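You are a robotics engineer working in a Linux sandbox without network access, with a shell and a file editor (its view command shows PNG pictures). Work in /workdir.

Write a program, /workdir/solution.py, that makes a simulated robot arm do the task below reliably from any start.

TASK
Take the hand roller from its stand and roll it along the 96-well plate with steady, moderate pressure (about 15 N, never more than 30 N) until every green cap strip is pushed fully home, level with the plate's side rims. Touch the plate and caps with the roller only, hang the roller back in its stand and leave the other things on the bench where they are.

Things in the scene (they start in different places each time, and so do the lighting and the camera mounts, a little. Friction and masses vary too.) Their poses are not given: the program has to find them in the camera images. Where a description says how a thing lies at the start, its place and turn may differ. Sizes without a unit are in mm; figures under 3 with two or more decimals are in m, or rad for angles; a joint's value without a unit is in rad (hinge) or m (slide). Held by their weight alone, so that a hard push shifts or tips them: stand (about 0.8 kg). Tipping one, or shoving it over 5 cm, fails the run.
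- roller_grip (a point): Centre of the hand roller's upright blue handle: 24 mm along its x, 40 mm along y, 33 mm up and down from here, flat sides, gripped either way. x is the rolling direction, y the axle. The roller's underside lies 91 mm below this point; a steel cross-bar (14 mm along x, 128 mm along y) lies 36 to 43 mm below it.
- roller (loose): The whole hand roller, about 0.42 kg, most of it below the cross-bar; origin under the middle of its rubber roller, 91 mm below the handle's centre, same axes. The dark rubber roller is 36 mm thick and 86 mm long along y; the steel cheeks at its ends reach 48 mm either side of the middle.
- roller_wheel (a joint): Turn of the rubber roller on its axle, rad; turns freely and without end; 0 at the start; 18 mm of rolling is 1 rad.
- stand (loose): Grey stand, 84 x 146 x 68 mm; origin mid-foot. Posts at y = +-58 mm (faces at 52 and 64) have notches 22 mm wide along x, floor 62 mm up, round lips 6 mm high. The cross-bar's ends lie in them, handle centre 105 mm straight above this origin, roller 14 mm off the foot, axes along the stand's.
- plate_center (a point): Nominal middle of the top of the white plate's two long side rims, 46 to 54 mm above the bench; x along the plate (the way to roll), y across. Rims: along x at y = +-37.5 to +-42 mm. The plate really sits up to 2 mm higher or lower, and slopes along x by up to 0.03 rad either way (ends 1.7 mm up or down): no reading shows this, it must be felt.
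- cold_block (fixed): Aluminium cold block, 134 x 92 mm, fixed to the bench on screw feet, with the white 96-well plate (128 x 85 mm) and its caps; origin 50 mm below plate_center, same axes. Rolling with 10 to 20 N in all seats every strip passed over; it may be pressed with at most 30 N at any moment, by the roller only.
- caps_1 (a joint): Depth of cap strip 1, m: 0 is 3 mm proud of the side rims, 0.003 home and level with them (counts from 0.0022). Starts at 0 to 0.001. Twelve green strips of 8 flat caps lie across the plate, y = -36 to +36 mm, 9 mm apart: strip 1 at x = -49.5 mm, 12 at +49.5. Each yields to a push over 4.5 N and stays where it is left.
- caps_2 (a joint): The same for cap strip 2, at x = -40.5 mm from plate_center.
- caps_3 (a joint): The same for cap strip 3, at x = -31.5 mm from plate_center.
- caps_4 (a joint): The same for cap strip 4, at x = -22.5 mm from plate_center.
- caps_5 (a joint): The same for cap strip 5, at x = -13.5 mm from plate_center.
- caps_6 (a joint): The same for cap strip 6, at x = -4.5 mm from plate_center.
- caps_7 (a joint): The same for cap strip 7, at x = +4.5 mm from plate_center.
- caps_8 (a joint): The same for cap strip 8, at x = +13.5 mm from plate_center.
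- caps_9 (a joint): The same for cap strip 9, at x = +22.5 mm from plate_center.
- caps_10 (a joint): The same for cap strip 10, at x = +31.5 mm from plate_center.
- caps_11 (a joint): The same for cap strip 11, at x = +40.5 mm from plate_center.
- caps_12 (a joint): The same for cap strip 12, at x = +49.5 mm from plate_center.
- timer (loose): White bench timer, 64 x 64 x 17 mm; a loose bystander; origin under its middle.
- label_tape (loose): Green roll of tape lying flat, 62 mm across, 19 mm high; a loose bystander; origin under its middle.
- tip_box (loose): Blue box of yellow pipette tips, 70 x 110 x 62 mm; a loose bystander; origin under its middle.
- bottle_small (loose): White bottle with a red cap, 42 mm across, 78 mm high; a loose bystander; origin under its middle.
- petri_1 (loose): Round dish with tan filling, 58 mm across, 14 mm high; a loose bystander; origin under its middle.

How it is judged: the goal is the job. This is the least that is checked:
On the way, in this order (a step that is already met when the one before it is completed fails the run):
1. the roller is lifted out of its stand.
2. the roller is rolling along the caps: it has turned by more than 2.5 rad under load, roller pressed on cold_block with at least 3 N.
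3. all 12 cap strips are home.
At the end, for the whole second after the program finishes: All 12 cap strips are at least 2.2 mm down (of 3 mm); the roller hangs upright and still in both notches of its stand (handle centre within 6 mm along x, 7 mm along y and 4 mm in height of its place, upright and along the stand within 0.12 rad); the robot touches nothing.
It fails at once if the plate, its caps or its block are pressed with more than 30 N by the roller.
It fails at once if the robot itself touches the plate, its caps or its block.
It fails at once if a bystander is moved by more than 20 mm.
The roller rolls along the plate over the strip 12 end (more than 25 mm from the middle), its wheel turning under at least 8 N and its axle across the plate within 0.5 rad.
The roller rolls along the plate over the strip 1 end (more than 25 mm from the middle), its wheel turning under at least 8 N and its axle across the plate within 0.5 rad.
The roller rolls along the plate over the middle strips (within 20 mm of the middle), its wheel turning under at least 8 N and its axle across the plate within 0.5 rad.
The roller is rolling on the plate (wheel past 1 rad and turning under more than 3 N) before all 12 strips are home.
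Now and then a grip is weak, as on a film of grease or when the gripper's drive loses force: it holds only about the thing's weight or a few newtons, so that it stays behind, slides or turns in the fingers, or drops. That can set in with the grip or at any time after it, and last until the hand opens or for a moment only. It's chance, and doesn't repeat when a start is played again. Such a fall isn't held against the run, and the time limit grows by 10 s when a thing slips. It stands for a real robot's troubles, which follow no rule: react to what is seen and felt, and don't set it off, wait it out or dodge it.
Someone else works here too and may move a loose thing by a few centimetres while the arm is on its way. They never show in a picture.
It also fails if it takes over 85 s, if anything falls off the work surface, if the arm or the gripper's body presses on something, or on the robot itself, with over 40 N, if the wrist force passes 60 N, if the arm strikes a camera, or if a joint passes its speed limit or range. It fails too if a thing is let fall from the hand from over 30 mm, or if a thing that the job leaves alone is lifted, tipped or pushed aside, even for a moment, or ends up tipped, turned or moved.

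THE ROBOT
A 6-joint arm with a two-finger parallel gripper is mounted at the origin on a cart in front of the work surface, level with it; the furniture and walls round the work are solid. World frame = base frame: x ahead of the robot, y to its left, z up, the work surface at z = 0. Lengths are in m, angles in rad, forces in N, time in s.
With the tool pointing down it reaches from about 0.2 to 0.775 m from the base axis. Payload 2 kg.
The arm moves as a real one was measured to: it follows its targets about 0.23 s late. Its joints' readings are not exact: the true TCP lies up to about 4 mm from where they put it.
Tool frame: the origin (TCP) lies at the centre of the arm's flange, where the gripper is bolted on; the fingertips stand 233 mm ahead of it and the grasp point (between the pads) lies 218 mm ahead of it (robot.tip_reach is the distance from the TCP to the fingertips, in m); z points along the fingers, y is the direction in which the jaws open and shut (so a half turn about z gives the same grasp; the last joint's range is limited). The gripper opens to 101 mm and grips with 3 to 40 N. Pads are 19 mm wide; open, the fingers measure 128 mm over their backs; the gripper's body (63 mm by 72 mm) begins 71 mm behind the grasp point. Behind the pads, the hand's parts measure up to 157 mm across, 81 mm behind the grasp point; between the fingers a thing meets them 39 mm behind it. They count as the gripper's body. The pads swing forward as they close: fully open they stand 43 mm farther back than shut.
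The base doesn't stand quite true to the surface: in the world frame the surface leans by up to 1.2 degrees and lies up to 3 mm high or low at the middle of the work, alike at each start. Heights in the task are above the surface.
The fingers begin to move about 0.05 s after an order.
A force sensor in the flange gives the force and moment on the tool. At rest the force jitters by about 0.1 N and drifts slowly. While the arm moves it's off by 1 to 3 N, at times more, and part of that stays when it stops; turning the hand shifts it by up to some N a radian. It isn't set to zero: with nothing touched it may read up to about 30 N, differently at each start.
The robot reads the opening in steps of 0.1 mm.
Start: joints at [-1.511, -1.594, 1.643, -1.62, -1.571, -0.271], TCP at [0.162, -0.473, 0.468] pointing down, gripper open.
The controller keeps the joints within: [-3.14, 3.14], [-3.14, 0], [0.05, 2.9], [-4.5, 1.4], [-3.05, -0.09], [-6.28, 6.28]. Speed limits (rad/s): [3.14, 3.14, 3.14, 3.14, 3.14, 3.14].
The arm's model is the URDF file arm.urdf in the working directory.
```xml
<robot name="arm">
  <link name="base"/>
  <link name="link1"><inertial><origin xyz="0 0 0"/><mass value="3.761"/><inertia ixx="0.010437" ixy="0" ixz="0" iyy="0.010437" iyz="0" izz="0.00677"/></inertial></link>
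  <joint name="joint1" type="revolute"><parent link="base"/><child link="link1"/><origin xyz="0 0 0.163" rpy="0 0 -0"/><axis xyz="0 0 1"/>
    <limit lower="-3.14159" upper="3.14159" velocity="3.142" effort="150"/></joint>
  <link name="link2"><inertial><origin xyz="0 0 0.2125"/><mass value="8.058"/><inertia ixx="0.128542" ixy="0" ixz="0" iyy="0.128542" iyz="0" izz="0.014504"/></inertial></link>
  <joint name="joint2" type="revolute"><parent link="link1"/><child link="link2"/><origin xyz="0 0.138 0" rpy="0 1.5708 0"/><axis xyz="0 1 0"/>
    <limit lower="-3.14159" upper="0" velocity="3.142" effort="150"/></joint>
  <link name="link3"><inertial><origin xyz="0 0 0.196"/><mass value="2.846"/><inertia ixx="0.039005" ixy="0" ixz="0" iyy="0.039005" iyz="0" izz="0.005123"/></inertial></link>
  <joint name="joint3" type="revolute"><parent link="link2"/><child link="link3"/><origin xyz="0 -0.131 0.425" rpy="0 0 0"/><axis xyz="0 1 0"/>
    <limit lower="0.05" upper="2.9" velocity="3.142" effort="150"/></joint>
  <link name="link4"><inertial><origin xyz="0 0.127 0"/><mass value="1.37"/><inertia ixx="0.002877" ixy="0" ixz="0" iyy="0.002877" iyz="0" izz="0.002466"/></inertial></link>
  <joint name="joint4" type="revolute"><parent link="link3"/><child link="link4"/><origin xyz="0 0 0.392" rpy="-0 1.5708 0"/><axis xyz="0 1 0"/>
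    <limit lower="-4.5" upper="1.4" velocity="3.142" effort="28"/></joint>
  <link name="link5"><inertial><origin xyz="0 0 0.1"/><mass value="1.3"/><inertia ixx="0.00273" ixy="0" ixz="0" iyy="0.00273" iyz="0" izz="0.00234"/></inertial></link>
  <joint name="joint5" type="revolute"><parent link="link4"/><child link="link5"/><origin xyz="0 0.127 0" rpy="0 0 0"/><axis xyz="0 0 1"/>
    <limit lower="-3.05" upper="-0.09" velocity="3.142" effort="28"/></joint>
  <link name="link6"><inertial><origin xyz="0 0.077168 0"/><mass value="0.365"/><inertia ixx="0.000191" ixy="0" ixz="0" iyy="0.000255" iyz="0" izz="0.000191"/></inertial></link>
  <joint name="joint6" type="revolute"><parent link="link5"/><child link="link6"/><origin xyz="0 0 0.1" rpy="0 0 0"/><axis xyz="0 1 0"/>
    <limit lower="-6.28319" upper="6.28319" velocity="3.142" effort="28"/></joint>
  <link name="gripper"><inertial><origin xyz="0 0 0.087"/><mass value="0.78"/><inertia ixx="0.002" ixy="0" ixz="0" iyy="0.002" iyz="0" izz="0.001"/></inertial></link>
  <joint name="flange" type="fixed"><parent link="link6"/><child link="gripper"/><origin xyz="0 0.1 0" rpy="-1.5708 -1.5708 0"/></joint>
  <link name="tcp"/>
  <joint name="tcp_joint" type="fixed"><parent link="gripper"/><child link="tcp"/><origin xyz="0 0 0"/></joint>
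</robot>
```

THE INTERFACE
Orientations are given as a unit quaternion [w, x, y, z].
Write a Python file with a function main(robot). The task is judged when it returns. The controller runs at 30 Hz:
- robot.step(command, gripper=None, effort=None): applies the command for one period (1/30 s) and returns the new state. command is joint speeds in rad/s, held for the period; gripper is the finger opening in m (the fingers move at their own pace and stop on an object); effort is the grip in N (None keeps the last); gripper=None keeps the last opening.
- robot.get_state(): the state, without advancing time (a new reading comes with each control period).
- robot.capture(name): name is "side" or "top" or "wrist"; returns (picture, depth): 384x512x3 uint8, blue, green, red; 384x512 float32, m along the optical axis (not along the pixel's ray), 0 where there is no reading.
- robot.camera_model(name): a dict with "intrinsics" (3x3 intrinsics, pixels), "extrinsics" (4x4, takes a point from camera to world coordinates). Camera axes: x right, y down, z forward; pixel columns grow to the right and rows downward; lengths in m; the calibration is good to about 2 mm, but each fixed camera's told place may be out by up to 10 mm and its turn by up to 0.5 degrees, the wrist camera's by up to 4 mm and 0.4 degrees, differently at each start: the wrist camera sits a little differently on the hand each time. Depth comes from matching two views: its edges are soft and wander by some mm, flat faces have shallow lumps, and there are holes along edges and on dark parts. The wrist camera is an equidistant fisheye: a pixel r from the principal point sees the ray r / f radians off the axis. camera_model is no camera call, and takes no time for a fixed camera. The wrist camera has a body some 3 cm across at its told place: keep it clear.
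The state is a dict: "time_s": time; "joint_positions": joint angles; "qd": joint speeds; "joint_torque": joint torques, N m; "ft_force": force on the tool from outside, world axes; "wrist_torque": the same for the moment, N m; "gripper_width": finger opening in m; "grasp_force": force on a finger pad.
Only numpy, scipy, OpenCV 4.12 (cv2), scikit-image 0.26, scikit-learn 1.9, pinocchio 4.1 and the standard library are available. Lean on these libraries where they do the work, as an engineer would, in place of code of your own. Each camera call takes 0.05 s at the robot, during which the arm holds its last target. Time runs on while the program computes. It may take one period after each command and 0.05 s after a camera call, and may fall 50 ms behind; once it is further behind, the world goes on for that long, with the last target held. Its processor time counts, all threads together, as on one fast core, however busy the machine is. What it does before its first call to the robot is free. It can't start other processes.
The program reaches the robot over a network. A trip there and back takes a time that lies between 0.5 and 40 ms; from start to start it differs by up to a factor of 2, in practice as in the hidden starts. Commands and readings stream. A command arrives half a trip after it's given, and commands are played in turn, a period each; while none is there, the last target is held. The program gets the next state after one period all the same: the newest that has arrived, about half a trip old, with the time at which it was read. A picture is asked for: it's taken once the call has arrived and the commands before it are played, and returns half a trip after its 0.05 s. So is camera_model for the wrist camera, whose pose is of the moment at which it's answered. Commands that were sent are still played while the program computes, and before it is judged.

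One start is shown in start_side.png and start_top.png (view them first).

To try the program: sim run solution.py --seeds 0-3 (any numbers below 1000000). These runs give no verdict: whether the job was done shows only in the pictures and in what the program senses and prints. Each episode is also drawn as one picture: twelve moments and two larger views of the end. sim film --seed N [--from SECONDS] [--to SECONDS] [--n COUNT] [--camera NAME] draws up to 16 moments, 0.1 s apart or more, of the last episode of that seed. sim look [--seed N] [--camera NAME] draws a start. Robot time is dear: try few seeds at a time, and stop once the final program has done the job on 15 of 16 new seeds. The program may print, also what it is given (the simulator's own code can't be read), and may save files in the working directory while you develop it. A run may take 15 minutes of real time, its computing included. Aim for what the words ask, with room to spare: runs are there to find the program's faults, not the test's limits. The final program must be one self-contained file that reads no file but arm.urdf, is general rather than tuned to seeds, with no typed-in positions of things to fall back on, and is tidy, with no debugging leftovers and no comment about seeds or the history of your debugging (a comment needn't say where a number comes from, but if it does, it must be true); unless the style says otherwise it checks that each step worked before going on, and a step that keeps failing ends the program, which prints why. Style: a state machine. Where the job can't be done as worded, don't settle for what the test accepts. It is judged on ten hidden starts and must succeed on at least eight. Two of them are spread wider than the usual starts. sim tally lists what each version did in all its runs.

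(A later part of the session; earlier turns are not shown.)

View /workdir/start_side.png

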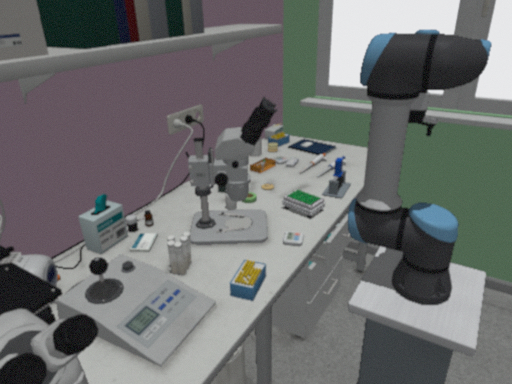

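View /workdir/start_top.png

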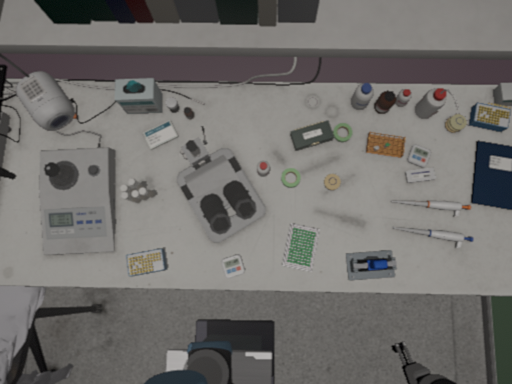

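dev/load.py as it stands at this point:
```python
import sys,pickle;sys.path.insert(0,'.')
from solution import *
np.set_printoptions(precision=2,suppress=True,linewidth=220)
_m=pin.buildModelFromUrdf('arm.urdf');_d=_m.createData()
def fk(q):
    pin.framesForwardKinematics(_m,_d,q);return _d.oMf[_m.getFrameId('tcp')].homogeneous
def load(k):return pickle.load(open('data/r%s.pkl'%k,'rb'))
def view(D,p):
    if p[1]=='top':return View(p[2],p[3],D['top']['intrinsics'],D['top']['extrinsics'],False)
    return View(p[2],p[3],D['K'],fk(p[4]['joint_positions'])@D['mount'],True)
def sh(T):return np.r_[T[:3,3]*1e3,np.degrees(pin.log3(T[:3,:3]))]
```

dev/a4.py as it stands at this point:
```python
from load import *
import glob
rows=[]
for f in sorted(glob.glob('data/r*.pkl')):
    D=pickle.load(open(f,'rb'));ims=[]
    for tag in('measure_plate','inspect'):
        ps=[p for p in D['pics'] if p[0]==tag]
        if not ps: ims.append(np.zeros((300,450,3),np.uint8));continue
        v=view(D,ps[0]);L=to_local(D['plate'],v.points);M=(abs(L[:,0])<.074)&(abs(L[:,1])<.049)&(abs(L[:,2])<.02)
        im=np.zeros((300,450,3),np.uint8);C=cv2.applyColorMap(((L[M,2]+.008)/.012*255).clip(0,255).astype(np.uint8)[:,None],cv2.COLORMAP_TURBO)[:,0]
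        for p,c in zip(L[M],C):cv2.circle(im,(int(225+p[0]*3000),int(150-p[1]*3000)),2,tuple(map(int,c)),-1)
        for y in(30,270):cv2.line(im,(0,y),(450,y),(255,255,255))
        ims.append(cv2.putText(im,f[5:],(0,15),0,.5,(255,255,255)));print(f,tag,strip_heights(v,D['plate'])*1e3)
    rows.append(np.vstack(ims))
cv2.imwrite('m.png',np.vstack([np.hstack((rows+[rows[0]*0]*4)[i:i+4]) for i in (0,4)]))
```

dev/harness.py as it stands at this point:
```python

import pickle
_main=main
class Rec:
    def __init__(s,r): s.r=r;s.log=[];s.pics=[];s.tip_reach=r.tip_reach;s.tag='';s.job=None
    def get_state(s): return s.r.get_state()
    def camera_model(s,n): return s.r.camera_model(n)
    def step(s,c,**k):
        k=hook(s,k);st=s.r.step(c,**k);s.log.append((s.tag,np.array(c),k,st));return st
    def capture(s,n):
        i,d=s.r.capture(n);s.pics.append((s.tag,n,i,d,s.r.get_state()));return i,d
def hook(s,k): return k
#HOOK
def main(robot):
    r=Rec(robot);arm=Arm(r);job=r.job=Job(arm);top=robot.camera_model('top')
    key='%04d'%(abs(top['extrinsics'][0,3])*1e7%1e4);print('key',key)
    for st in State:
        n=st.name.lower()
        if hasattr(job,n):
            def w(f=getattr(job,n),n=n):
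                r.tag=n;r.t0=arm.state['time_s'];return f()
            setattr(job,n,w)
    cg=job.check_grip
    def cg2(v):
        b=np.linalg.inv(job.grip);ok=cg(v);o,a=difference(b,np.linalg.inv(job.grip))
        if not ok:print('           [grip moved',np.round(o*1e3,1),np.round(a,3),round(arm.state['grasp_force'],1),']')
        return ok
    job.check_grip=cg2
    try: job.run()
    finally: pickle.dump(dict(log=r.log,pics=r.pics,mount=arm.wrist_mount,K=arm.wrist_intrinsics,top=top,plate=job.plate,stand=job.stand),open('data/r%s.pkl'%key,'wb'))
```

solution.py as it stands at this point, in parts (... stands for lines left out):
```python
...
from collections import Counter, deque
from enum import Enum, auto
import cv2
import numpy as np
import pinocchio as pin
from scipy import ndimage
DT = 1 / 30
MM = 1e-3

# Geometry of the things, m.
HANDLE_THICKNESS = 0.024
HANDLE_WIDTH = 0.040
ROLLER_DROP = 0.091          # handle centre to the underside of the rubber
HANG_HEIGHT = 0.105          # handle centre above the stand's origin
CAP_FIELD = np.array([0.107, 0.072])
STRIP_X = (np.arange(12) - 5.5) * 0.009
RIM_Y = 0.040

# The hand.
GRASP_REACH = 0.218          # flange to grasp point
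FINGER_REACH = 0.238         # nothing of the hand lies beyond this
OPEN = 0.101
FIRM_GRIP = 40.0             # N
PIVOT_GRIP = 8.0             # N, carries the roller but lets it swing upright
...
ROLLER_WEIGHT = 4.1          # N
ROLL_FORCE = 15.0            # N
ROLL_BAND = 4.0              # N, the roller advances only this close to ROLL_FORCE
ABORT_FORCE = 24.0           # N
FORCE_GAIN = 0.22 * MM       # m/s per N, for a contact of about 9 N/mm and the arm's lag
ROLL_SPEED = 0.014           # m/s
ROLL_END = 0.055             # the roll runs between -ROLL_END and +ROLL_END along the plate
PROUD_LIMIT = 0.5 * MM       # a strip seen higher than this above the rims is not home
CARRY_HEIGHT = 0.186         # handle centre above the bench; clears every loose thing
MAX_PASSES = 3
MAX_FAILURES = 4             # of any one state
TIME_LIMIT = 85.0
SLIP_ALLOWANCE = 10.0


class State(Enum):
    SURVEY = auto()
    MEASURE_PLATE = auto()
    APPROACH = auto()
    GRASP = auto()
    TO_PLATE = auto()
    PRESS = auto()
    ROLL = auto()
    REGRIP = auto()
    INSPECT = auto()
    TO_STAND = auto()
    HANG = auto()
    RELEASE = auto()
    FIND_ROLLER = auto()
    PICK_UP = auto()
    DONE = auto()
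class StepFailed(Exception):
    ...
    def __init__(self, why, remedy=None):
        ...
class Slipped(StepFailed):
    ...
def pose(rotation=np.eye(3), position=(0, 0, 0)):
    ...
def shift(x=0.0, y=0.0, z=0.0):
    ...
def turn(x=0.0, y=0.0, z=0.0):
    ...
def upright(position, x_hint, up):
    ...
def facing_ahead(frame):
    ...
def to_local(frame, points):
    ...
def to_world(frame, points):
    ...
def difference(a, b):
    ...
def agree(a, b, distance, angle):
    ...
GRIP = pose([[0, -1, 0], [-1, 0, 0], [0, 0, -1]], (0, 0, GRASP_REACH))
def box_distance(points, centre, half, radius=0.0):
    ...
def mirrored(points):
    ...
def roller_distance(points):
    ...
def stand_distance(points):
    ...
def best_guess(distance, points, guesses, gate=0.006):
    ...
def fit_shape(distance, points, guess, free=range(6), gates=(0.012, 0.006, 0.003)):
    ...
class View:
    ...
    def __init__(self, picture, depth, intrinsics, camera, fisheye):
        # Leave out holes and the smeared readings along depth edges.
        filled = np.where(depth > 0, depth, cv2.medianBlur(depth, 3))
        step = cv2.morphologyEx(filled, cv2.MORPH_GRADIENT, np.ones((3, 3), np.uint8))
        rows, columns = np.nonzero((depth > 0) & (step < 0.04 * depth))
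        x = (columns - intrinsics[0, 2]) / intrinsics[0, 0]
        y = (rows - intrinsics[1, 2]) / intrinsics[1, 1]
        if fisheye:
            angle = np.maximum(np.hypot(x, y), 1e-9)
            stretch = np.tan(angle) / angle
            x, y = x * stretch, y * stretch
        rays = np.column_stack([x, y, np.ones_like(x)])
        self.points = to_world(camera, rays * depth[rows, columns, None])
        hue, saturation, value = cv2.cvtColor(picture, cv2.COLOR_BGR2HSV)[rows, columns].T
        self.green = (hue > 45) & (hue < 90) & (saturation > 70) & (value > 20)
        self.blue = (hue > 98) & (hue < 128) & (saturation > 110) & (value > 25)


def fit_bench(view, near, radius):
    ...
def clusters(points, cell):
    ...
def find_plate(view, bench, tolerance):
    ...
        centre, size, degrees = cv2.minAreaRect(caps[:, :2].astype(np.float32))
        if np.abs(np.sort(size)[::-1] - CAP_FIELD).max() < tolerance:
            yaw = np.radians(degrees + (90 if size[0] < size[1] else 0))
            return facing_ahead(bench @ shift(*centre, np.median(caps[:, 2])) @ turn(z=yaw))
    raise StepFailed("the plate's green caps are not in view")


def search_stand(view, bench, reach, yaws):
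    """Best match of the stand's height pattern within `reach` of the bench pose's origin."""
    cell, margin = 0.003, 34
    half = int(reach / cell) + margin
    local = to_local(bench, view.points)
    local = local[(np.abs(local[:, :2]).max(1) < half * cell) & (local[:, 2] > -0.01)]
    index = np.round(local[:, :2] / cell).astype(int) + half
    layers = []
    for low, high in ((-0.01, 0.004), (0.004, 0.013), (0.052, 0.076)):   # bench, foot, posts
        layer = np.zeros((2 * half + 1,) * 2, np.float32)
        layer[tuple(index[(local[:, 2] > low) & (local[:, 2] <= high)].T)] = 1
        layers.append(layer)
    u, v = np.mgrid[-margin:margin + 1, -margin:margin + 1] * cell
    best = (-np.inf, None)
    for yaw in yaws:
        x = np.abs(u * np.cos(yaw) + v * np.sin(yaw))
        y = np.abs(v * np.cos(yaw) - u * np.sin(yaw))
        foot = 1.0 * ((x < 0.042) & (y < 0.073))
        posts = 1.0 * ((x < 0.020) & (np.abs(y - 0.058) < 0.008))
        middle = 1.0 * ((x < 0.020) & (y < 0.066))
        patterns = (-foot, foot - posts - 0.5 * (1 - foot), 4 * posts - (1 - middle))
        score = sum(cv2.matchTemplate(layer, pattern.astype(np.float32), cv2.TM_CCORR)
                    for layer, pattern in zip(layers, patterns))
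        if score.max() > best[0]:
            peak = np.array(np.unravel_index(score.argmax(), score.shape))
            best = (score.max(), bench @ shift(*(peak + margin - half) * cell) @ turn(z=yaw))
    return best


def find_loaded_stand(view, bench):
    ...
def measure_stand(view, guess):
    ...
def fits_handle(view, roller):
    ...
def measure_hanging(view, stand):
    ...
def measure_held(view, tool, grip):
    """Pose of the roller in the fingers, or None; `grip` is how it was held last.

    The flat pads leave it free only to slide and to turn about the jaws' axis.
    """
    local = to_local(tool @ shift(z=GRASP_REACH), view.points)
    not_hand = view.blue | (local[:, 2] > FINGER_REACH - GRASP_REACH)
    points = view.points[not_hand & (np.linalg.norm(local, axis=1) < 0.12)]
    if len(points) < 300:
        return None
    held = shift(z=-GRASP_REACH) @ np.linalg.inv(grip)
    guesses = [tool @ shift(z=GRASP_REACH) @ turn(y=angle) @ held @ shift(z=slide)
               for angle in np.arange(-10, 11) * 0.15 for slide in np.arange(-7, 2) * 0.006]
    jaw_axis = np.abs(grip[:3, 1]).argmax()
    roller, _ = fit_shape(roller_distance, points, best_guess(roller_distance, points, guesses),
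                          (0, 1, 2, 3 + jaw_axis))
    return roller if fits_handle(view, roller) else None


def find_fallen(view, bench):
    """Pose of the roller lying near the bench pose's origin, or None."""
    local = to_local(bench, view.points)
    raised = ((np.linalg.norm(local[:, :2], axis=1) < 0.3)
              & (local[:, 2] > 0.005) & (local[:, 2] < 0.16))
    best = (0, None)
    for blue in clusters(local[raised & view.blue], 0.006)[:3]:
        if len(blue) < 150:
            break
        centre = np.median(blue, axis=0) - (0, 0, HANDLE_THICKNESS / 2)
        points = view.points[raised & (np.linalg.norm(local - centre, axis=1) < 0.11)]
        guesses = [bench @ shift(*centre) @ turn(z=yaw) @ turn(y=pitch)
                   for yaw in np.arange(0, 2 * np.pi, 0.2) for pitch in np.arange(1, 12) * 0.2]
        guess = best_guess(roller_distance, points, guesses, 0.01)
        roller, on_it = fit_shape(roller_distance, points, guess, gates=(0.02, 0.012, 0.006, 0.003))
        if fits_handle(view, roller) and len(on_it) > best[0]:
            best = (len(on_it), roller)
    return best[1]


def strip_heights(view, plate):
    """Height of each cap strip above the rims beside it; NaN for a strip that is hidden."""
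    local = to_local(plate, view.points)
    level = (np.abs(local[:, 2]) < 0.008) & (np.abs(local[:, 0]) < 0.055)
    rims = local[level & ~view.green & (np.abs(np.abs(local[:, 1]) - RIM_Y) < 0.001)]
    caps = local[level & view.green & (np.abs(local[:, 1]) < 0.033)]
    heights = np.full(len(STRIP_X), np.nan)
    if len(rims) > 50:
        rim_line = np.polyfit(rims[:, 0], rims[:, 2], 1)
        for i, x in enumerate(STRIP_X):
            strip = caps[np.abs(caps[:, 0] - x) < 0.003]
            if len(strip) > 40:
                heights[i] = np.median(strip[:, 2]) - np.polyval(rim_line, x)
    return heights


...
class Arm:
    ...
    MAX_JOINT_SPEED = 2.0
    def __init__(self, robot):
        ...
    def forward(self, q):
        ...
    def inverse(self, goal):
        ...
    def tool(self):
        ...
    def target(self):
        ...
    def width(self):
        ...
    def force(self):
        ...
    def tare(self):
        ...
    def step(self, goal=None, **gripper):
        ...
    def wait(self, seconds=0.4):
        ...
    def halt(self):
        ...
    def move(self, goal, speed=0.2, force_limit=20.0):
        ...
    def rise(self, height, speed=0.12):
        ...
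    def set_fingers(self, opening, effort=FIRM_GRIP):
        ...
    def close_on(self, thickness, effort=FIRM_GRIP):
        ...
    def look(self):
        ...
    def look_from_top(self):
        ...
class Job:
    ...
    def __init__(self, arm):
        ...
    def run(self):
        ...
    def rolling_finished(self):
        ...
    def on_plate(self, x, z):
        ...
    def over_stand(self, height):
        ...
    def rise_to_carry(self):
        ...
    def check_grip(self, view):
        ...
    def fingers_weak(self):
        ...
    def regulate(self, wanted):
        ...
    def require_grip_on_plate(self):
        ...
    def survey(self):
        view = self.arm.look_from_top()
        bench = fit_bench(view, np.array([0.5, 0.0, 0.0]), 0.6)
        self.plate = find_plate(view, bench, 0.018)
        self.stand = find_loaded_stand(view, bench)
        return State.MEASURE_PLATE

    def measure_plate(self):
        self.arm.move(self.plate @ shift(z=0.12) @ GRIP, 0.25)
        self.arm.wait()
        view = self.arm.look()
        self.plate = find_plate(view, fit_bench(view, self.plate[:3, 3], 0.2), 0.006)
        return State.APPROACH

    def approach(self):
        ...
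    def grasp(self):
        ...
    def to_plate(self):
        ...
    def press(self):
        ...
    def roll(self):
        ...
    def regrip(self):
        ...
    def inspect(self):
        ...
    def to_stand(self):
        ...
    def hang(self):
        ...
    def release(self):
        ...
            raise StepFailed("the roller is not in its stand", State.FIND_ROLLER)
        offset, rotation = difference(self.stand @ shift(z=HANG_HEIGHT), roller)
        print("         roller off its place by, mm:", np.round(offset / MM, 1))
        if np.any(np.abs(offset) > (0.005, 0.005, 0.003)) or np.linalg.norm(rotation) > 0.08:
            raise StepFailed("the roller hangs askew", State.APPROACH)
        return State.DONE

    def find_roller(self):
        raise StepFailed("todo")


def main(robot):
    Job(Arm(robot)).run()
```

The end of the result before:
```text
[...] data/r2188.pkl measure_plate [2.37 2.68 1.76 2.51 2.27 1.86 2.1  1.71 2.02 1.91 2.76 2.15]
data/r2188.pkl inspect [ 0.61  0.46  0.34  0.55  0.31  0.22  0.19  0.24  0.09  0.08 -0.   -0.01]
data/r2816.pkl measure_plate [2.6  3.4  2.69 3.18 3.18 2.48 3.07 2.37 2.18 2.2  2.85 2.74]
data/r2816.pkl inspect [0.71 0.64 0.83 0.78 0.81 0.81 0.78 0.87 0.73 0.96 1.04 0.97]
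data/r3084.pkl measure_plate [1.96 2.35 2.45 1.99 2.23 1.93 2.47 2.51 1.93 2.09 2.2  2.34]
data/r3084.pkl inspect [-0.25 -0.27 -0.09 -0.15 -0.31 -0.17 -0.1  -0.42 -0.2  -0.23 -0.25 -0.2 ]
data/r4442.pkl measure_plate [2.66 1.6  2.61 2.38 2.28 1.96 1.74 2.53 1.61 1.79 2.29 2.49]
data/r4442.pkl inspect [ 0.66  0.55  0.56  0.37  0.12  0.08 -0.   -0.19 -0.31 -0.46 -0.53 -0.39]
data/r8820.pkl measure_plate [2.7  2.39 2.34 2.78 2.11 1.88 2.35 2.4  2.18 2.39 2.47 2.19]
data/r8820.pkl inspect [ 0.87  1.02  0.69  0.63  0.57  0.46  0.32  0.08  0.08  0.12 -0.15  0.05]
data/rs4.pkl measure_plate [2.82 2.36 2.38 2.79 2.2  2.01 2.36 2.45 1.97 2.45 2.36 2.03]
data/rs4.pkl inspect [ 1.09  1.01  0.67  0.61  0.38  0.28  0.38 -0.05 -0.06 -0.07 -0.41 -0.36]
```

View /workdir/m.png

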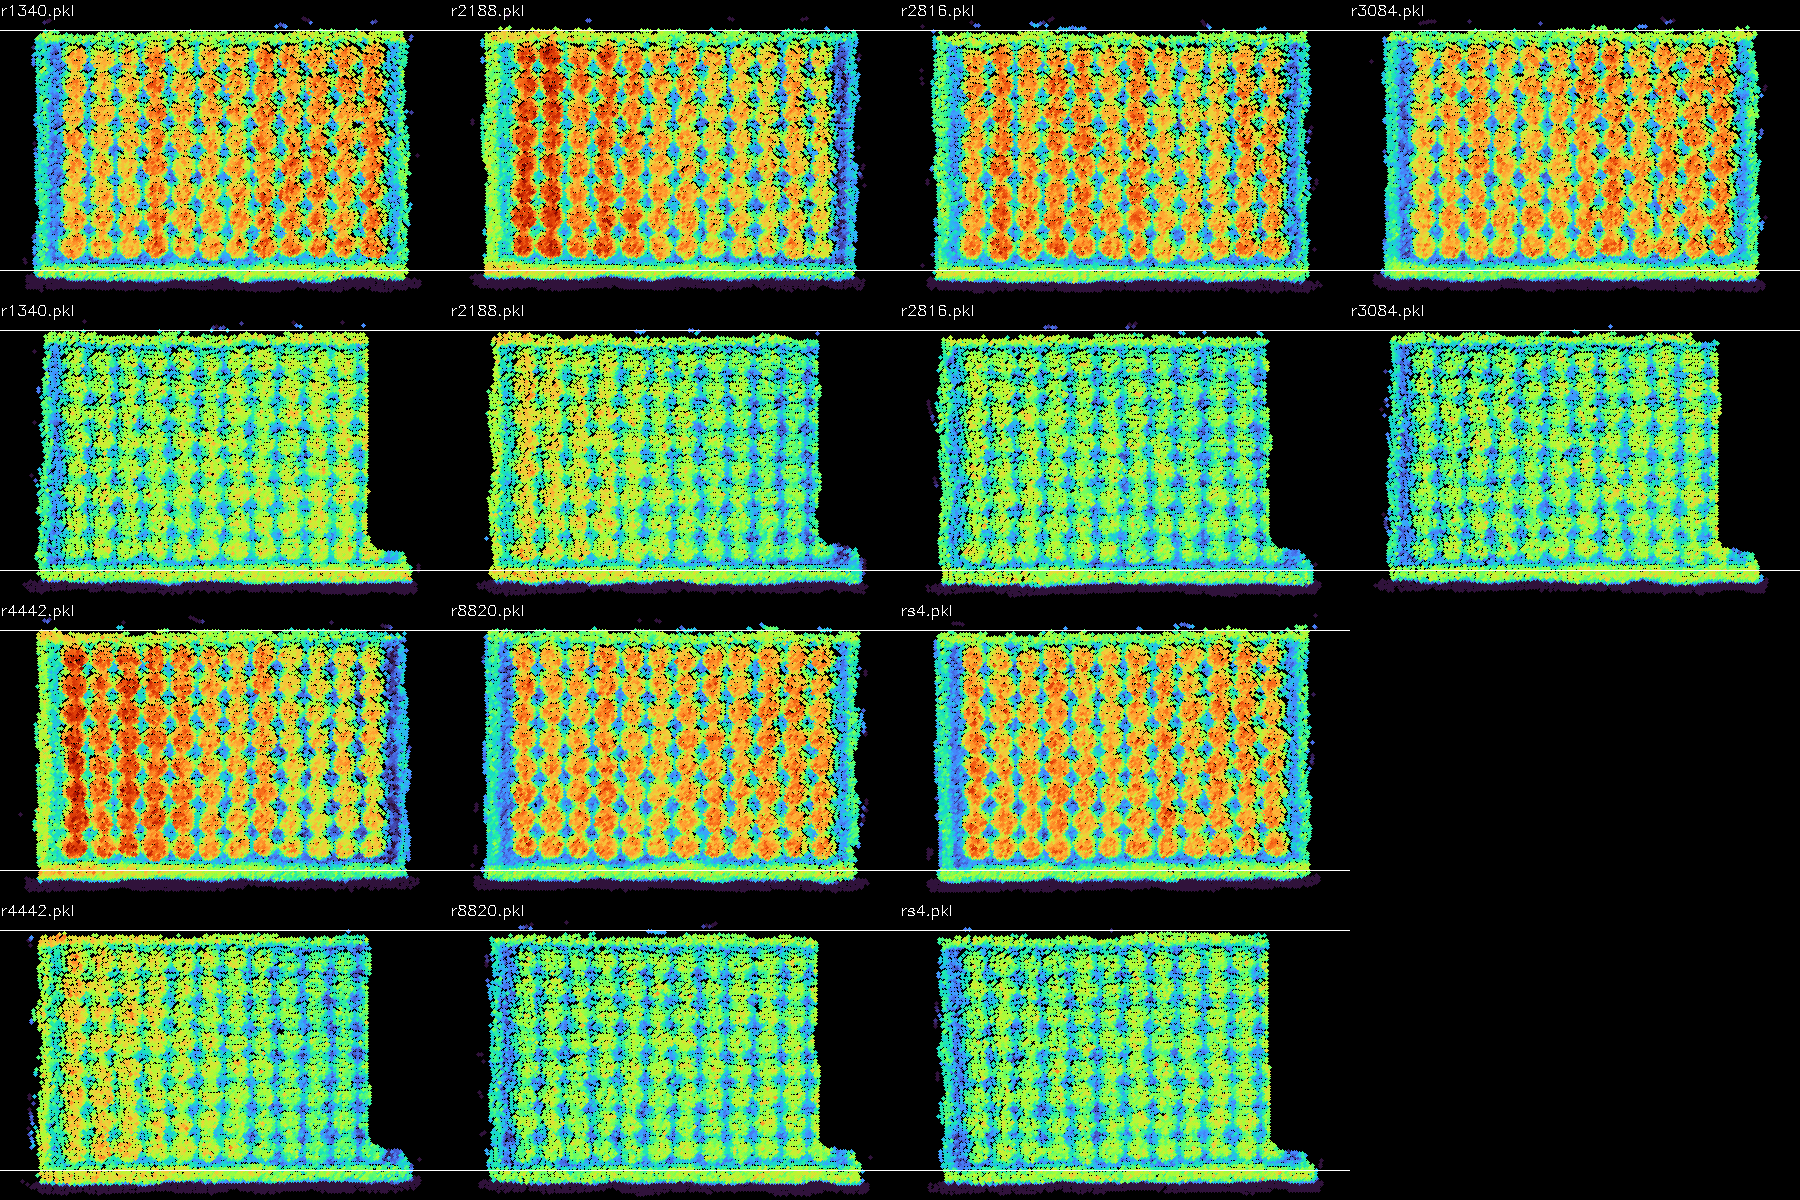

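```bash
cd /workdir; python - <<'E'
s=open('solution.py').read()
s=s.replace('''def search_stand(''','''def refine_plate(view, plate):
    """Turn and shift a plate pose, good to a few mm, onto the grid of the caps."""
    caps = to_local(plate, view.points[view.green])
    caps = caps[np.all(np.abs(caps) < (0.058, 0.040, 0.004), axis=1)]
    slope = np.polyfit(caps[:, 0], caps[:, 2], 1)
    caps = caps[caps[:, 2] > np.polyval(slope, caps[:, 0])]

    def grid_wave(yaw):
        # An even number of caps each way puts the plate's middle half a pitch off the grid.
        return -np.exp(2j * np.pi * to_local(turn(z=yaw), caps)[:, :2] / CAP_PITCH).mean(0)

    yaw = max(np.linspace(-0.04, 0.04, 41), key=lambda angle: np.abs(grid_wave(angle)).sum())
    return plate @ turn(z=yaw) @ shift(*np.angle(grid_wave(yaw)) * CAP_PITCH / (2 * np.pi))


def search_stand(''')
s=s.replace("STRIP_X = (np.arange(12) - 5.5) * 0.009","CAP_PITCH = 0.009\nSTRIP_X = (np.arange(12) - 5.5) * CAP_PITCH")
a=s.index("    rims = local[level");b=s.index("    return heights")
s=s[:a]+'''    rims = local[level & ~view.green & (np.abs(np.abs(local[:, 1]) - RIM_Y) < 0.0015)]
    caps = local[level & view.green & (np.abs(local[:, 1]) < 0.033)]
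    heights = np.full(len(STRIP_X), np.nan)
    if len(rims) < 100:
        return heights
    design = np.column_stack([rims[:, :2], np.ones(len(rims))])
    on_top = np.ones(len(rims), bool)
    for _ in range(6):           # readings smeared over a rim's edge lie too low
        plane = np.linalg.lstsq(design[on_top], rims[on_top, 2], rcond=None)[0]
        on_top = rims[:, 2] > design @ plane - 0.8 * MM
    above = caps[:, 2] - caps[:, :2] @ plane[:2] - plane[2]
    for i, x in enumerate(STRIP_X):
        strip = above[np.abs(caps[:, 0] - x) < 0.003]
        if len(strip) > 40:
            heights[i] = np.median(strip)
'''+s[b:]
s=s.replace('''        self.plate = find_plate(view, fit_bench(view, self.plate[:3, 3], 0.2), 0.006)
''','''        bench = fit_bench(view, self.plate[:3, 3], 0.2)
        self.plate = refine_plate(view, find_plate(view, bench, 0.008))
''')
open('solution.py','w').write(s)
E
cat > dev/a5.py <<'E'
from load import *
import glob
for f in sorted(glob.glob('data/r*.pkl')):
    D=pickle.load(open(f,'rb'))
    v=view(D,[p for p in D['pics'] if p[0]=='measure_plate'][0]);P=refine_plate(v,D['plate']);print(f,sh(np.linalg.inv(D['plate'])@P),strip_heights(v,P)*1e3)
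    v=view(D,[p for p in D['pics'] if p[0]=='inspect'][0]);print('       ',sh(np.linalg.inv(P)@refine_plate(v,P@shift(z=-.0025))),strip_heights(v,P)*1e3)
E
python dev/a5.py
```

```text
data/r1340.pkl [-0.58 -1.09  0.   -0.    0.   -0.  ] [2.04 1.81 1.58 2.54 1.62 1.68 1.59 2.18 1.92 1.96 1.67 2.08]
        [ 0.24 -0.61 -2.5  -0.    0.   -0.11] [-0.21 -0.14 -0.3  -0.34 -0.34 -0.35 -0.28 -0.48 -0.36 -0.32 -0.23 -0.52]
data/r2188.pkl [-0.69 -1.02  0.    0.    0.   -0.23] [2.35 2.77 1.77 2.44 2.21 1.73 1.9  1.6  1.84 1.66 2.47 1.78]
        [ 0.32 -1.17 -2.5  -0.    0.   -0.  ] [-0.24 -0.39 -0.47 -0.26 -0.44 -0.55 -0.56 -0.54 -0.6  -0.64 -0.65 -0.76]
data/r2816.pkl [-0.57 -1.42  0.    0.    0.    0.  ] [1.62 2.49 1.81 2.36 2.4  1.73 2.33 1.62 1.51 1.55 2.29 2.21]
        [ 0.17 -1.09 -2.5   0.    0.    0.  ] [-0.21 -0.37 -0.23 -0.34 -0.37 -0.42 -0.47 -0.43 -0.63 -0.52 -0.55 -0.62]
data/r3084.pkl [-0.97 -0.94  0.   -0.    0.   -0.11] [1.84 2.23 2.28 1.83 2.07 1.75 2.25 2.32 1.66 1.86 1.94 2.08]
        [ 0.16 -0.77 -2.5   0.   -0.    0.11] [-0.52 -0.59 -0.42 -0.49 -0.68 -0.59 -0.52 -0.83 -0.67 -0.72 -0.78 -0.62]
data/r4442.pkl [-0.54 -1.13  0.    0.   -0.    0.23] [2.59 1.55 2.53 2.35 2.24 1.87 1.67 2.42 1.52 1.7  2.2  2.4 ]
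        [-0.06 -0.76 -2.5   0.   -0.   -0.  ] [-0.18 -0.24 -0.19 -0.27 -0.48 -0.43 -0.46 -0.57 -0.62 -0.73 -0.68 -0.67]
data/r8820.pkl [-0.75 -1.01  0.    0.   -0.    0.  ] [2.62 2.2  2.18 2.51 1.83 1.52 1.95 2.   1.72 1.91 1.88 1.59]
        [ 0.18 -1.09 -2.5  -0.   -0.   -0.11] [-0.37 -0.06 -0.27 -0.23 -0.23 -0.27 -0.34 -0.55 -0.39 -0.31 -0.5  -0.42]
data/rs4.pkl [-0.41 -1.    0.   -0.   -0.    0.8 ] [2.34 1.87 1.94 2.34 1.71 1.58 1.96 2.07 1.62 2.1  2.03 1.76]
        [ 0.17 -1.11 -2.5  -0.   -0.   -0.23] [-0.4  -0.35 -0.55 -0.49 -0.55 -0.6  -0.41 -0.64 -0.55 -0.4  -0.66 -0.5 ]
```

```bash
cd /workdir; python - <<'E'
s=open('solution.py').read()
s=s.replace("PROUD_LIMIT = 0.5 * MM","PROUD_LIMIT = 0.3 * MM")
s=s.replace("np.arange(-10, 11) * 0.15","np.arange(-11, 12) * 0.15")
s=s.replace('''        guesses = [bench @ shift(*centre) @ turn(z=yaw) @ turn(y=pitch)
                   for yaw in np.arange(0, 2 * np.pi, 0.2) for pitch in np.arange(1, 12) * 0.2]
''','''        leans = [turn(**{axis: angle}) for axis in "xy" for angle in np.arange(0, 2.2, 0.27)]
        guesses = [bench @ shift(*centre) @ turn(z=yaw) @ lean
                   for yaw in np.arange(0, 2 * np.pi, 0.2) for lean in leans]
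''')
s=s.replace('''    def find_roller(self):
        raise StepFailed("todo")
''','''    def find_roller(self):
        """Look from above for a roller that is neither in the hand nor known to be hung up."""
        self.arm.set_fingers(OPEN)
        self.grip, self.roll_x = GRIP, -ROLL_END
        self.arm.rise(self.over_stand(0.11)[2, 3], 0.2)
        spot = self.arm.target[:3, 3]
        midway = (self.plate[:3, 3] + self.stand[:3, 3]) / 2
        for place in (spot, midway):
            self.arm.move(pose(self.over_stand(0)[:3, :3], (place[0], place[1], spot[2])))
            self.arm.wait()
            view = self.arm.look()
            self.fallen = find_fallen(view, fit_bench(view, place, 0.25))
            if self.fallen is not None:
                in_stand = agree(self.stand @ shift(z=HANG_HEIGHT),
                                 pose(self.stand[:3, :3], self.fallen[:3, 3]), 0.06, 1)
                return State.APPROACH if in_stand and self.fallen[2, 2] > 0.97 else State.PICK_UP
        raise StepFailed("the roller cannot be found")

    def fallen_grip(self):
        """Tool pose for pinching the fallen roller near the handle's end, and the width there."""
        axis = np.abs(self.fallen[2, :2]).argmin()           # the more level pair of faces
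        jaws = self.fallen[:3, axis] * np.sign(self.fallen[:3, axis] @ self.arm.target[:3, 1])
        down = np.array([0, 0, -1]) + jaws[2] * jaws
        down /= np.linalg.norm(down)
        pinch = to_world(self.fallen, np.array([0, 0, 0.016]))
        tool = pose(np.column_stack([np.cross(jaws, down), jaws, down]), pinch)
        return tool @ shift(z=-GRASP_REACH - 0.003), (HANDLE_THICKNESS, HANDLE_WIDTH)[axis]

    def pick_up(self):
        """Pinch the fallen roller lightly and lift it, so that it swings upright."""
        self.arm.move(self.fallen_grip()[0] @ shift(z=-0.11))
        self.arm.wait()
        view = self.arm.look()
        self.fallen = find_fallen(view, fit_bench(view, self.fallen[:3, 3], 0.25))
        if self.fallen is None:
            raise StepFailed("the roller is no longer there", State.FIND_ROLLER)
        tool, width = self.fallen_grip()
        try:
            self.arm.set_fingers(width + 0.02)
            self.arm.tare()
            self.arm.move(tool @ shift(z=-0.04), 0.1)
            self.arm.move(tool, 0.04, 8.0)
            self.arm.wait(0.3)
            if not self.arm.close_on(width, PIVOT_GRIP):
                raise StepFailed("the fingers missed the handle")
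        except StepFailed as failure:
            raise StepFailed(str(failure), State.FIND_ROLLER) from failure
        self.grip = np.linalg.inv(self.fallen) @ self.arm.tool
        self.arm.rise(self.stand[2, 3] + CARRY_HEIGHT + GRASP_REACH + 0.02, 0.07)
        self.arm.wait(0.3)
        self.arm.close_on(width)
        self.check_grip(self.arm.look())
        if self.over_stand(0)[:3, 1] @ self.arm.target[:3, 1] < 0:
            self.grip = turn(z=np.pi) @ self.grip
        if self.grip[2, 2] > -np.cos(MAX_LEAN):
            print("lean",self.grip[2,2])
        return State.TO_STAND
''')
s=s.replace("MAX_PASSES = 3","MAX_LEAN = 0.8               # rad, of the tool while it hangs up a roller held askew\nMAX_PASSES = 3")
open('solution.py','w').write(s)
E
cat > dev/mk.py <<'E'
import sys
kind,tag,t=sys.argv[1],sys.argv[2],float(sys.argv[3])
hook=f'''
def hook(s,k):
    now=s.job.arm.state['time_s'] if s.job else 0
    if not hasattr(s,'on') and s.tag=='{tag}' and now-s.t0>{t}:
        s.on=now;s.act=True;print('   >>> inject {kind} at',round(now,1))
    if getattr(s,'act',False):
        if '{kind}'=='drop':
            if now-s.on<.45: return dict(gripper=.04)
            s.act=False;return dict(gripper=0.)
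        if k.get('gripper',0)>.02: s.act=False;return k
        return dict(k,effort=3.)
    return k
'''
open('dev/run.py','w').write(open('solution.py').read()+open('dev/harness.py').read().replace('#HOOK',hook))
E
python dev/mk.py drop to_plate 1.0; sim run dev/run.py --seeds 10;python dev/mk.py weak roll 3; sim run dev/run.py --seeds 11
```

```text
seed 10: ran (1.51 s)
  peaks (forces smoothed over 0.04 s; joint_speed as a share of its limit): {'wrist_N': 0.02, 'joint_speed': 0.0}
  printed:
    key 1712
      0.0 s  SURVEY
             SURVEY failed: the plate's green caps are not in view
      0.0 s  SURVEY
             SURVEY failed: the plate's green caps are not in view
      0.0 s  SURVEY
             SURVEY failed: the plate's green caps are not in view
      0.0 s  SURVEY
    Giving up: SURVEY keeps failing: the plate's green caps are not in view.
1 run
seed 11: ran (19.04 s, 1.02 s of it while the program computed)
  peaks (forces smoothed over 0.04 s; joint_speed as a share of its limit): {'wrist_N': 4.96, 'joint_speed': 0.41}
  printed:
    key 3101
      0.0 s  SURVEY
      0.0 s  MEASURE_PLATE
      2.0 s  APPROACH
      5.1 s  GRASP
      6.9 s  TO_PLATE
             TO_PLATE failed: the roller left the fingers
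      7.9 s  FIND_ROLLER
             FIND_ROLLER failed: the roller cannot be found
     11.1 s  FIND_ROLLER
             FIND_ROLLER failed: the roller cannot be found
     13.3 s  FIND_ROLLER
             FIND_ROLLER failed: the roller cannot be found
     15.5 s  FIND_ROLLER
    Giving up: FIND_ROLLER keeps failing: the roller cannot be found.
seed 11 drawn, picture: /workdir/pics/film_16_11.png
1 run
```

```bash
cd /workdir; sim film --seed 11 --from 6.6 --to 9 --n 12 --camera wrist; cat > dev/a6.py <<'E'
from load import *
D=load('1712');p=D['pics'][0];v=view(D,p);b=fit_bench(v,np.array([.5,0,0]),.6);print(sh(b))
g=to_local(b,v.points[v.green])
for c in clusters(g[(g[:,2]>.035)&(g[:,2]<.07)],.006)[:4]:print(len(c),cv2.minAreaRect(c[:,:2].astype(np.float32)))
print(cv2.cvtColor(p[2],cv2.COLOR_BGR2HSV)[225:235,305:315].reshape(-1,3).T)
E_=load('3101')
for t,c,k,s in E_['log']:
    if 5.7<s['time_s']<8.1:print(t,round(s['time_s'],2),fk(s['joint_positions'])[:3,3]*1e3,s['ft_force'],round(s['gripper_width']*1e3,1),round(s['grasp_force'],1))
f=[q for q in E_['pics'] if q[0]=='find_roller']
cv2.imwrite('m.png',np.hstack([p[2],f[0][2],f[1][2]]))
E
python dev/a6.py; ls -t pics | head -1
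```

View /workdir/m.png

```text
picture: /workdir/pics/part_0_11.png
[500.     0.     2.16   0.27  -0.46  -0.  ]
45 ((0.042494967579841614, -0.27660828828811646), (0.05397568270564079, 0.06347739696502686), 78.22672271728516)
8 ((-0.02191087231040001, -0.278355211019516), (0.009840169921517372, 0.009707646444439888), 89.64582061767578)
8 ((0.021264825016260147, -0.2924962043762207), (0.018828578293323517, 0.008309542201459408), 72.99654388427734)
7 ((-0.0009024646133184433, -0.29282236099243164), (0.009134414605796337, 0.01890532299876213), 69.09597778320312)
[[ 61  58  60  56  59  62  60  57  49  22  61  62  61  59  61  62  61  63  58  38  61  58  48  40  52  50  45  60  58  33  61  63  62  59  61  58  51  59  51  15  45  60  62  60  63  64  62  63  55  12  49  56  50  42
   57  59  60  62  52  11  59  63  60  59  64  63  62  61  49  10  51  60  58  58  61  61  63  62  48  13  58  58  47  40  49  44  57  56  35  12  62  63  60  60  59  59  61  53  20   8]
 [ 57  51  54  41  50  66  49  42  28  16  55  63  60  48  61  64  58  71  44  18  57  46  26  19  30  28  22  47  44  15  59  78  64  50  60  43  27  40  32  15  22  50  66  58  84  75  65  72  41  16  27  39  30  22
   43  48  52  67  37  18  47  64  54  49  78  72  66  59  33  18  29  44  41  43  60  59  79  66  30  18  43  40  21  18  26  22  45  38  17  19  76  78  53  51  57  50  60  29  13  15]
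 [142 139 142 144 139 143 145 140 155 172 143 130 135 139 137 143 145 137 149 169 139 132 149 164 162 163 160 142 146 165 142 134 136 143 148 154 158 152 152 171 160 143 136 133 133 139 142 138 137 161 153 151 153 151
  135 133 128 130 131 159 136 139 138 134 137 139 131 138 147 168 151 152 151 142 141 138 126 140 154 172 141 152 168 166 160 151 131 147 168 177 130 134 140 140 138 132 132 157 181 184]]
grasp 5.71 [ 562.02 -432.65  325.7 ] [-12.71   7.53  -8.9 ] 36.6 0.0
grasp 5.74 [ 562.01 -432.64  325.69] [-12.83   7.38  -8.85] 32.3 0.0
grasp 5.78 [ 562.02 -432.64  325.7 ] [-12.84   7.71  -8.69] 28.1 0.0
grasp 5.81 [ 562.05 -432.65  325.75] [-15.54   7.15  -3.28] 24.0 6.8
grasp 5.84 [ 562.06 -432.63  326.01] [-11.96   7.31  -7.15] 23.2 36.2
grasp 5.88 [ 562.06 -432.63  325.99] [-11.91   7.54  -6.45] 23.2 36.2
grasp 5.91 [ 562.06 -432.63  325.98] [-11.97   7.55  -6.93] 23.2 36.2
grasp 5.94 [ 562.05 -432.64  325.98] [-12.14   7.3   -6.98] 23.2 36.3
grasp 5.97 [ 562.06 -432.65  325.98] [-12.06   7.64  -6.95] 23.2 36.3
grasp 6.12 [ 562.06 -432.64  326.  ] [-12.14   7.33  -7.03] 23.2 36.3
grasp 6.15 [ 562.06 -432.64  325.98] [-12.02   7.49  -6.87] 23.2 36.3
grasp 6.18 [ 562.06 -432.63  325.98] [-11.97   7.25  -7.46] 23.2 36.3
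grasp 6.22 [ 562.06 -432.64  326.02] [-11.77   6.88  -8.24] 23.2 36.1
grasp 6.25 [ 562.05 -432.64  326.05] [-12.01   7.07  -9.6 ] 23.2 35.9
grasp 6.28 [ 562.03 -432.63  326.1 ] [-12.48   7.17 -11.56] 23.2 35.7
grasp 6.32 [ 562.   -432.62  326.17] [-12.85   7.35 -13.18] 23.2 35.5
grasp 6.35 [ 561.99 -432.62  326.37] [-12.8    7.23 -13.59] 23.2 35.6
grasp 6.38 [ 561.99 -432.62  326.78] [-12.73   7.43 -13.52] 23.2 35.6
grasp 6.42 [ 562.   -432.62  327.36] [-12.41   7.91 -13.54] 23.2 35.6
grasp 6.45 [ 562.   -432.63  328.04] [-12.91   7.61 -13.24] 23.2 35.6
grasp 6.48 [ 562.01 -432.64  328.81] [-12.88   7.99 -13.86] 23.2 35.6
grasp 6.52 [ 562.   -432.64  329.6 ] [-12.58   7.96 -13.51] 23.2 35.6
grasp 6.55 [ 562.01 -432.64  330.43] [-12.88   8.08 -13.33] 23.2 35.6
grasp 6.58 [ 562.   -432.64  331.22] [-12.73   7.91 -13.44] 23.2 35.6
grasp 6.62 [ 562.01 -432.64  331.97] [-12.73   8.32 -13.46] 23.2 35.6
grasp 6.65 [ 562.01 -432.64  332.65] [-12.83   8.22 -13.54] 23.2 35.6
grasp 6.68 [ 562.02 -432.63  333.22] [-12.71   7.94 -13.66] 23.2 35.6
grasp 6.72 [ 562.01 -432.64  333.67] [-12.44   7.63 -14.12] 23.2 35.6
grasp 6.75 [ 562.01 -432.63  334.03] [-12.84   7.98 -13.5 ] 23.2 35.6
grasp 6.78 [ 562.01 -432.64  334.31] [-12.73   7.89 -14.  ] 23.2 35.6
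grasp 6.82 [ 562.01 -432.63  334.51] [-12.76   8.23 -14.14] 23.2 35.6
grasp 6.85 [ 562.01 -432.64  334.7 ] [-12.6    8.05 -14.06] 23.2 35.6
grasp 6.88 [ 562.   -432.63  334.8 ] [-12.68   7.84 -13.77] 23.2 35.6
to_plate 7.03 [ 562.01 -432.63  335.07] [-12.62   8.05 -13.95] 23.2 35.6
to_plate 7.06 [ 562.   -432.64  335.1 ] [-12.65   8.09 -13.96] 23.2 35.6
to_plate 7.09 [ 562.   -432.63  335.16] [-12.52   8.04 -13.92] 23.2 35.6
to_plate 7.12 [ 561.99 -432.63  335.38] [-12.87   8.05 -14.26] 23.2 35.6
to_plate 7.16 [ 561.99 -432.63  335.9 ] [-13.07   7.86 -14.24] 23.2 35.6
to_plate 7.19 [ 562.   -432.64  336.88] [-13.31   7.8  -14.42] 23.2 35.6
to_plate 7.22 [ 562.01 -432.64  338.4 ] [-12.79   7.76 -14.85] 23.2 35.6
to_plate 7.26 [ 562.03 -432.66  340.51] [-12.27   8.11 -14.38] 23.2 35.6
to_plate 7.29 [ 562.04 -432.68  343.26] [-12.45   7.28 -14.33] 23.2 35.6
to_plate 7.33 [ 562.07 -432.72  346.57] [-12.89   7.52 -15.21] 23.2 35.6
to_plate 7.36 [ 562.11 -432.76  350.42] [-12.68   8.07 -15.3 ] 23.2 35.6
to_plate 7.39 [ 562.14 -432.8   354.73] [-12.7    8.23 -14.82] 23.2 35.6
to_plate 7.42 [ 562.18 -432.84  359.41] [-13.27   7.48 -14.48] 23.2 35.6
to_plate 7.46 [ 562.22 -432.88  364.36] [-12.67   7.44 -14.15] 23.2 35.6
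to_plate 7.49 [ 562.26 -432.9   369.42] [-13.23   8.   -13.62] 23.2 35.6
to_plate 7.53 [ 562.27 -432.94  374.5 ] [-12.89   7.75 -13.98] 23.2 35.6
to_plate 7.56 [ 562.29 -432.94  379.49] [-12.92   7.72 -13.4 ] 23.2 35.6
to_plate 7.59 [ 562.28 -432.96  384.2 ] [-12.74   7.77 -13.59] 23.2 35.6
to_plate 7.62 [ 562.27 -432.94  388.55] [-13.19   7.7  -12.71] 23.2 35.6
to_plate 7.66 [ 562.25 -432.9   392.41] [-13.88   7.99 -11.79] 23.1 36.2
to_plate 7.69 [ 562.19 -432.84  395.65] [-12.44   8.07 -11.73] 23.1 36.1
to_plate 7.72 [ 562.02 -432.65  398.25] [-12.21   7.   -12.36] 23.1 36.1
to_plate 7.76 [ 561.67 -432.25  400.25] [-12.39   6.79 -11.77] 23.1 36.0
to_plate 7.79 [ 561.05 -431.55  401.81] [-11.49   7.02 -11.51] 22.9 35.4
to_plate 7.83 [ 560.12 -430.44  402.96] [-11.47   7.03 -11.29] 22.2 35.4
to_plate 7.86 [ 558.84 -428.93  403.96] [-11.95   6.94  -9.43] 17.8 0.0
to_plate 7.89 [ 557.14 -426.94  404.79] [-12.75   6.84  -9.24] 11.1 0.0
find_roller 7.92 [ 555.04 -424.44  405.41] [-12.7    6.95  -9.06] 4.2 0.0
find_roller 7.96 [ 552.56 -421.49  405.87] [-12.68   8.03  -9.55] 2.6 0.0
find_roller 7.99 [ 550.04 -418.43  406.24] [-12.67   8.02  -8.93] 6.5 0.0
find_roller 8.03 [ 547.76 -415.65  406.59] [-12.95   7.55  -9.09] 10.6 0.0
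find_roller 8.06 [ 545.81 -413.31  406.84] [-12.66   7.56  -8.91] 14.9 0.0
find_roller 8.09 [ 544.22 -411.39  407.02] [-12.78   7.96  -8.83] 19.1 0.0
part_0_11.png
```

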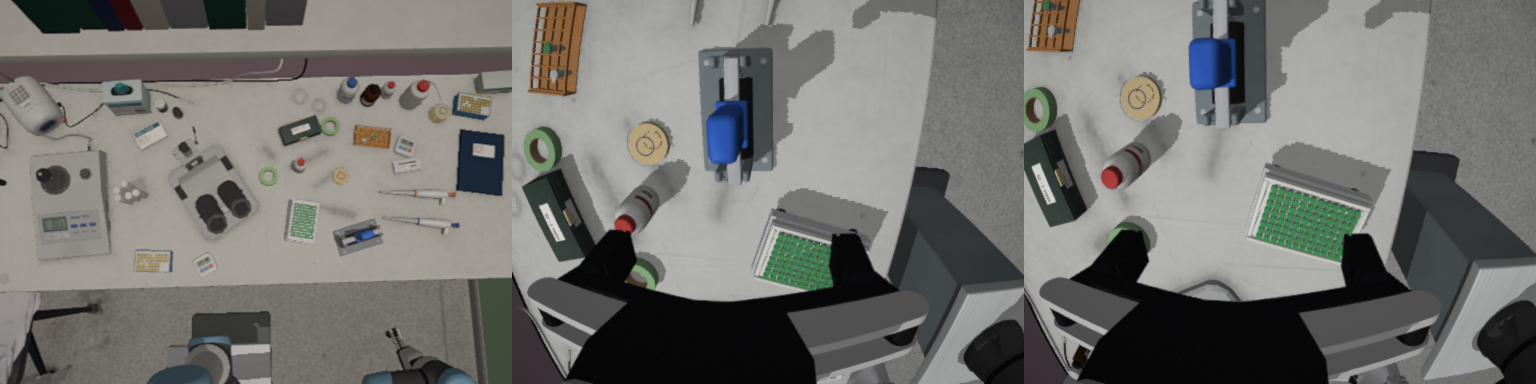

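```bash
cd /workdir; python - <<'E'
s=open('solution.py').read()
s=s.replace('''        hue, saturation, value = cv2.cvtColor(picture, cv2.COLOR_BGR2HSV)[rows, columns].T
        self.green = (hue > 45) & (hue < 90) & (saturation > 70) & (value > 20)
''','''        # Most of any picture is grey bench and floor, which gives the light's tint.
        coarse = picture[::8, ::8].reshape(-1, 3) + 1.0
        tint = np.median(coarse / coarse.mean(1, keepdims=True), axis=0)
        balanced = cv2.transform(picture, np.diag(1 / tint))
        hue, saturation, value = cv2.cvtColor(balanced, cv2.COLOR_BGR2HSV)[rows, columns].T
        palest = 70 if fisheye else 35      # from afar the caps blend with the white plate
        self.green = (hue > 45) & (hue < 90) & (saturation > palest) & (value > 20)
''')
a=s.index("            self.fallen = find_fallen(view, fit_bench(view, place");b=s.index('        raise StepFailed("the roller cannot be found")')
s=s[:a]+'''            with suppress(StepFailed):
                stand = measure_stand(view, self.stand)
                roller = measure_hanging(view, stand)
                if roller is not None and agree(stand @ shift(z=HANG_HEIGHT), roller, 0.015, 0.35):
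                    self.stand = stand
                    return State.APPROACH
            self.fallen = find_fallen(view, fit_bench(view, place, 0.25))
            if self.fallen is not None:
                return State.PICK_UP
'''+s[b:]
s=s.replace("from enum","from contextlib import suppress\nfrom enum")
s=s.replace('''        centre = np.median(blue, axis=0) - (0, 0, HANDLE_THICKNESS / 2)
''','''        centre = np.percentile(blue, (2, 98), axis=0).mean(0) - (0, 0, 0.005)
''')
open('solution.py','w').write(s)
E
cat > dev/a7.py <<'E'
from load import *
import glob
for f in sorted(glob.glob('data/r*.pkl')):
    D=pickle.load(open(f,'rb'));v=view(D,D['pics'][0]);b=fit_bench(v,np.array([.5,0,0]),.6);g=to_local(b,v.points[v.green])
    c=clusters(g[(g[:,2]>.035)&(g[:,2]<.07)],.006)[0];P=find_plate(v,b,.018)
    print(f,len(c),np.array(cv2.minAreaRect(c[:,:2].astype(np.float32))[1])*1e3,sh(P),sh(find_loaded_stand(v,b)))
E
python dev/a7.py; python dev/mk.py drop to_plate 1.0; sim run dev/run.py --seeds 10;python dev/mk.py weak roll 3; sim run dev/run.py --seeds 12
```

```text
data/r1340.pkl 762 [106.87  71.75] [ 474.93 -239.65   56.02   -0.12   -0.43    8.33] [ 521.09 -410.32    6.1    -0.07   -0.44   -4.06]
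data/r1712.pkl 584 [ 69.1  103.18] [ 524.37 -270.59   53.18    0.31   -0.43  -10.52] [ 471.83 -447.72   -0.18    0.22   -0.49   13.13]
data/r2188.pkl 739 [ 70.36 105.63] [ 503.03 -240.2    58.72    0.04   -0.85   -7.66] [ 435.86 -528.5     6.07    0.01   -0.85   -4.06]
data/r2816.pkl 722 [ 70.54 106.06] [ 492.78 -271.57   63.21   -0.3    -0.63   -3.09] [ 441.63 -517.48   10.63   -0.26   -0.65   -9.78]
data/r3084.pkl 710 [ 70.92 106.41] [ 512.77 -244.8    43.16   -0.09   -0.44   -6.28] [ 440.49 -402.33   -6.24   -0.18   -0.41   18.86]
data/r3101.pkl 806 [ 70.4  107.12] [ 448.54 -261.08   50.69   -0.08   -0.32  -13.38] [ 552.53 -437.61    1.85   -0.12   -0.3     1.67]
data/r4442.pkl 740 [106.6  70.7] [ 530.07 -266.5    59.16   -0.14   -0.59    7.66] [ 570.97 -407.72    7.28   -0.08   -0.6    -4.06]
data/r8820.pkl 743 [106.07  71.8 ] [ 483.78 -225.54   44.43    0.17   -0.45   12.7 ] [ 584.   -362.48   -2.73    0.28   -0.39  -15.52]
data/rs4.pkl 743 [106.07  71.8 ] [ 483.78 -225.54   44.43    0.17   -0.45   12.7 ] [ 584.   -362.48   -2.73    0.28   -0.39  -15.52]
seed 10: ran (20.58 s, 1.42 s of it while the program computed)
  peaks (forces smoothed over 0.04 s; joint_speed as a share of its limit): {'wrist_N': 4.83, 'joint_speed': 0.37}
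  printed:
    key 1712
      0.0 s  SURVEY
      0.0 s  MEASURE_PLATE
      2.3 s  APPROACH
      5.2 s  GRASP
               [grip moved [ 2.2  0.5 -0.4] [-0.005  0.     0.   ] 36.0 ]
      7.0 s  TO_PLATE
       >>> inject drop at 8.0
      8.6 s  PRESS
             PRESS failed: the roller left the fingers
      8.8 s  FIND_ROLLER
             FIND_ROLLER failed: the roller cannot be found
     12.4 s  FIND_ROLLER
             FIND_ROLLER failed: the roller cannot be found
     14.6 s  FIND_ROLLER
             FIND_ROLLER failed: the roller cannot be found
     16.9 s  FIND_ROLLER
    Giving up: FIND_ROLLER keeps failing: the roller cannot be found.
seed 10 drawn, picture: /workdir/pics/film_17_10.png
1 run
seed 12: ran (76.12 s, 1.69 s of it while the program computed)
  peaks (forces smoothed over 0.04 s; joint_speed as a share of its limit): {'wrist_N': 14.85, 'joint_speed': 0.38}
  printed:
    key 7520
      0.0 s  SURVEY
      0.0 s  MEASURE_PLATE
      2.3 s  APPROACH
      5.0 s  GRASP
               [grip moved [ 0.4 -0.1 -3. ] [ 0.001 -0.     0.   ] 39.9 ]
             GRASP failed: the roller slid in the fingers
      7.6 s  APPROACH
     11.3 s  GRASP
     13.1 s  TO_PLATE
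     14.7 s  PRESS
     19.5 s  ROLL
       >>> inject weak at 22.5
               [grip moved [-0.7 -0.   0.5] [-0.007 -0.    -0.   ] 4.1 ]
             ROLL failed: the grip gave way on the plate
     22.6 s  REGRIP
     24.6 s  PRESS
     29.1 s  ROLL
             pressed with 13.4 to 17.8 N, mean 15.2 N
     35.4 s  INSPECT
             strips above the rims, mm: [-0.2 -0.4 -0.6 -0.3 -0.2 -0.4 -0.4 -0.4 -0.4 -0.3 -0.4  nan]
     36.9 s  TO_PLATE
     37.5 s  PRESS
     42.0 s  ROLL
             pressed with 14.0 to 16.5 N, mean 15.3 N
     50.4 s  INSPECT
             strips above the rims, mm: [-0.1 -0.2 -0.5 -0.4 -0.4 -0.5 -0.6 -0.7 -0.7 -0.8 -0.8  nan]
     51.9 s  TO_PLATE
     52.5 s  PRESS
     57.0 s  ROLL
             pressed with 13.9 to 16.0 N, mean 15.3 N
     65.5 s  INSPECT
             strips above the rims, mm: [-0.4 -0.5 -0.6 -0.3 -0.2 -0.3 -0.5 -0.5 -0.4 -0.6 -0.4  nan]
     67.0 s  TO_STAND
     68.2 s  HANG
     72.8 s  RELEASE
             roller off its place by, mm: [ 1.1  0.8 -0.4]
    Giving up: strips still look proud after 3 passes; roller hung up.
seed 12 drawn, picture: /workdir/pics/film_18_12.png
1 run
```

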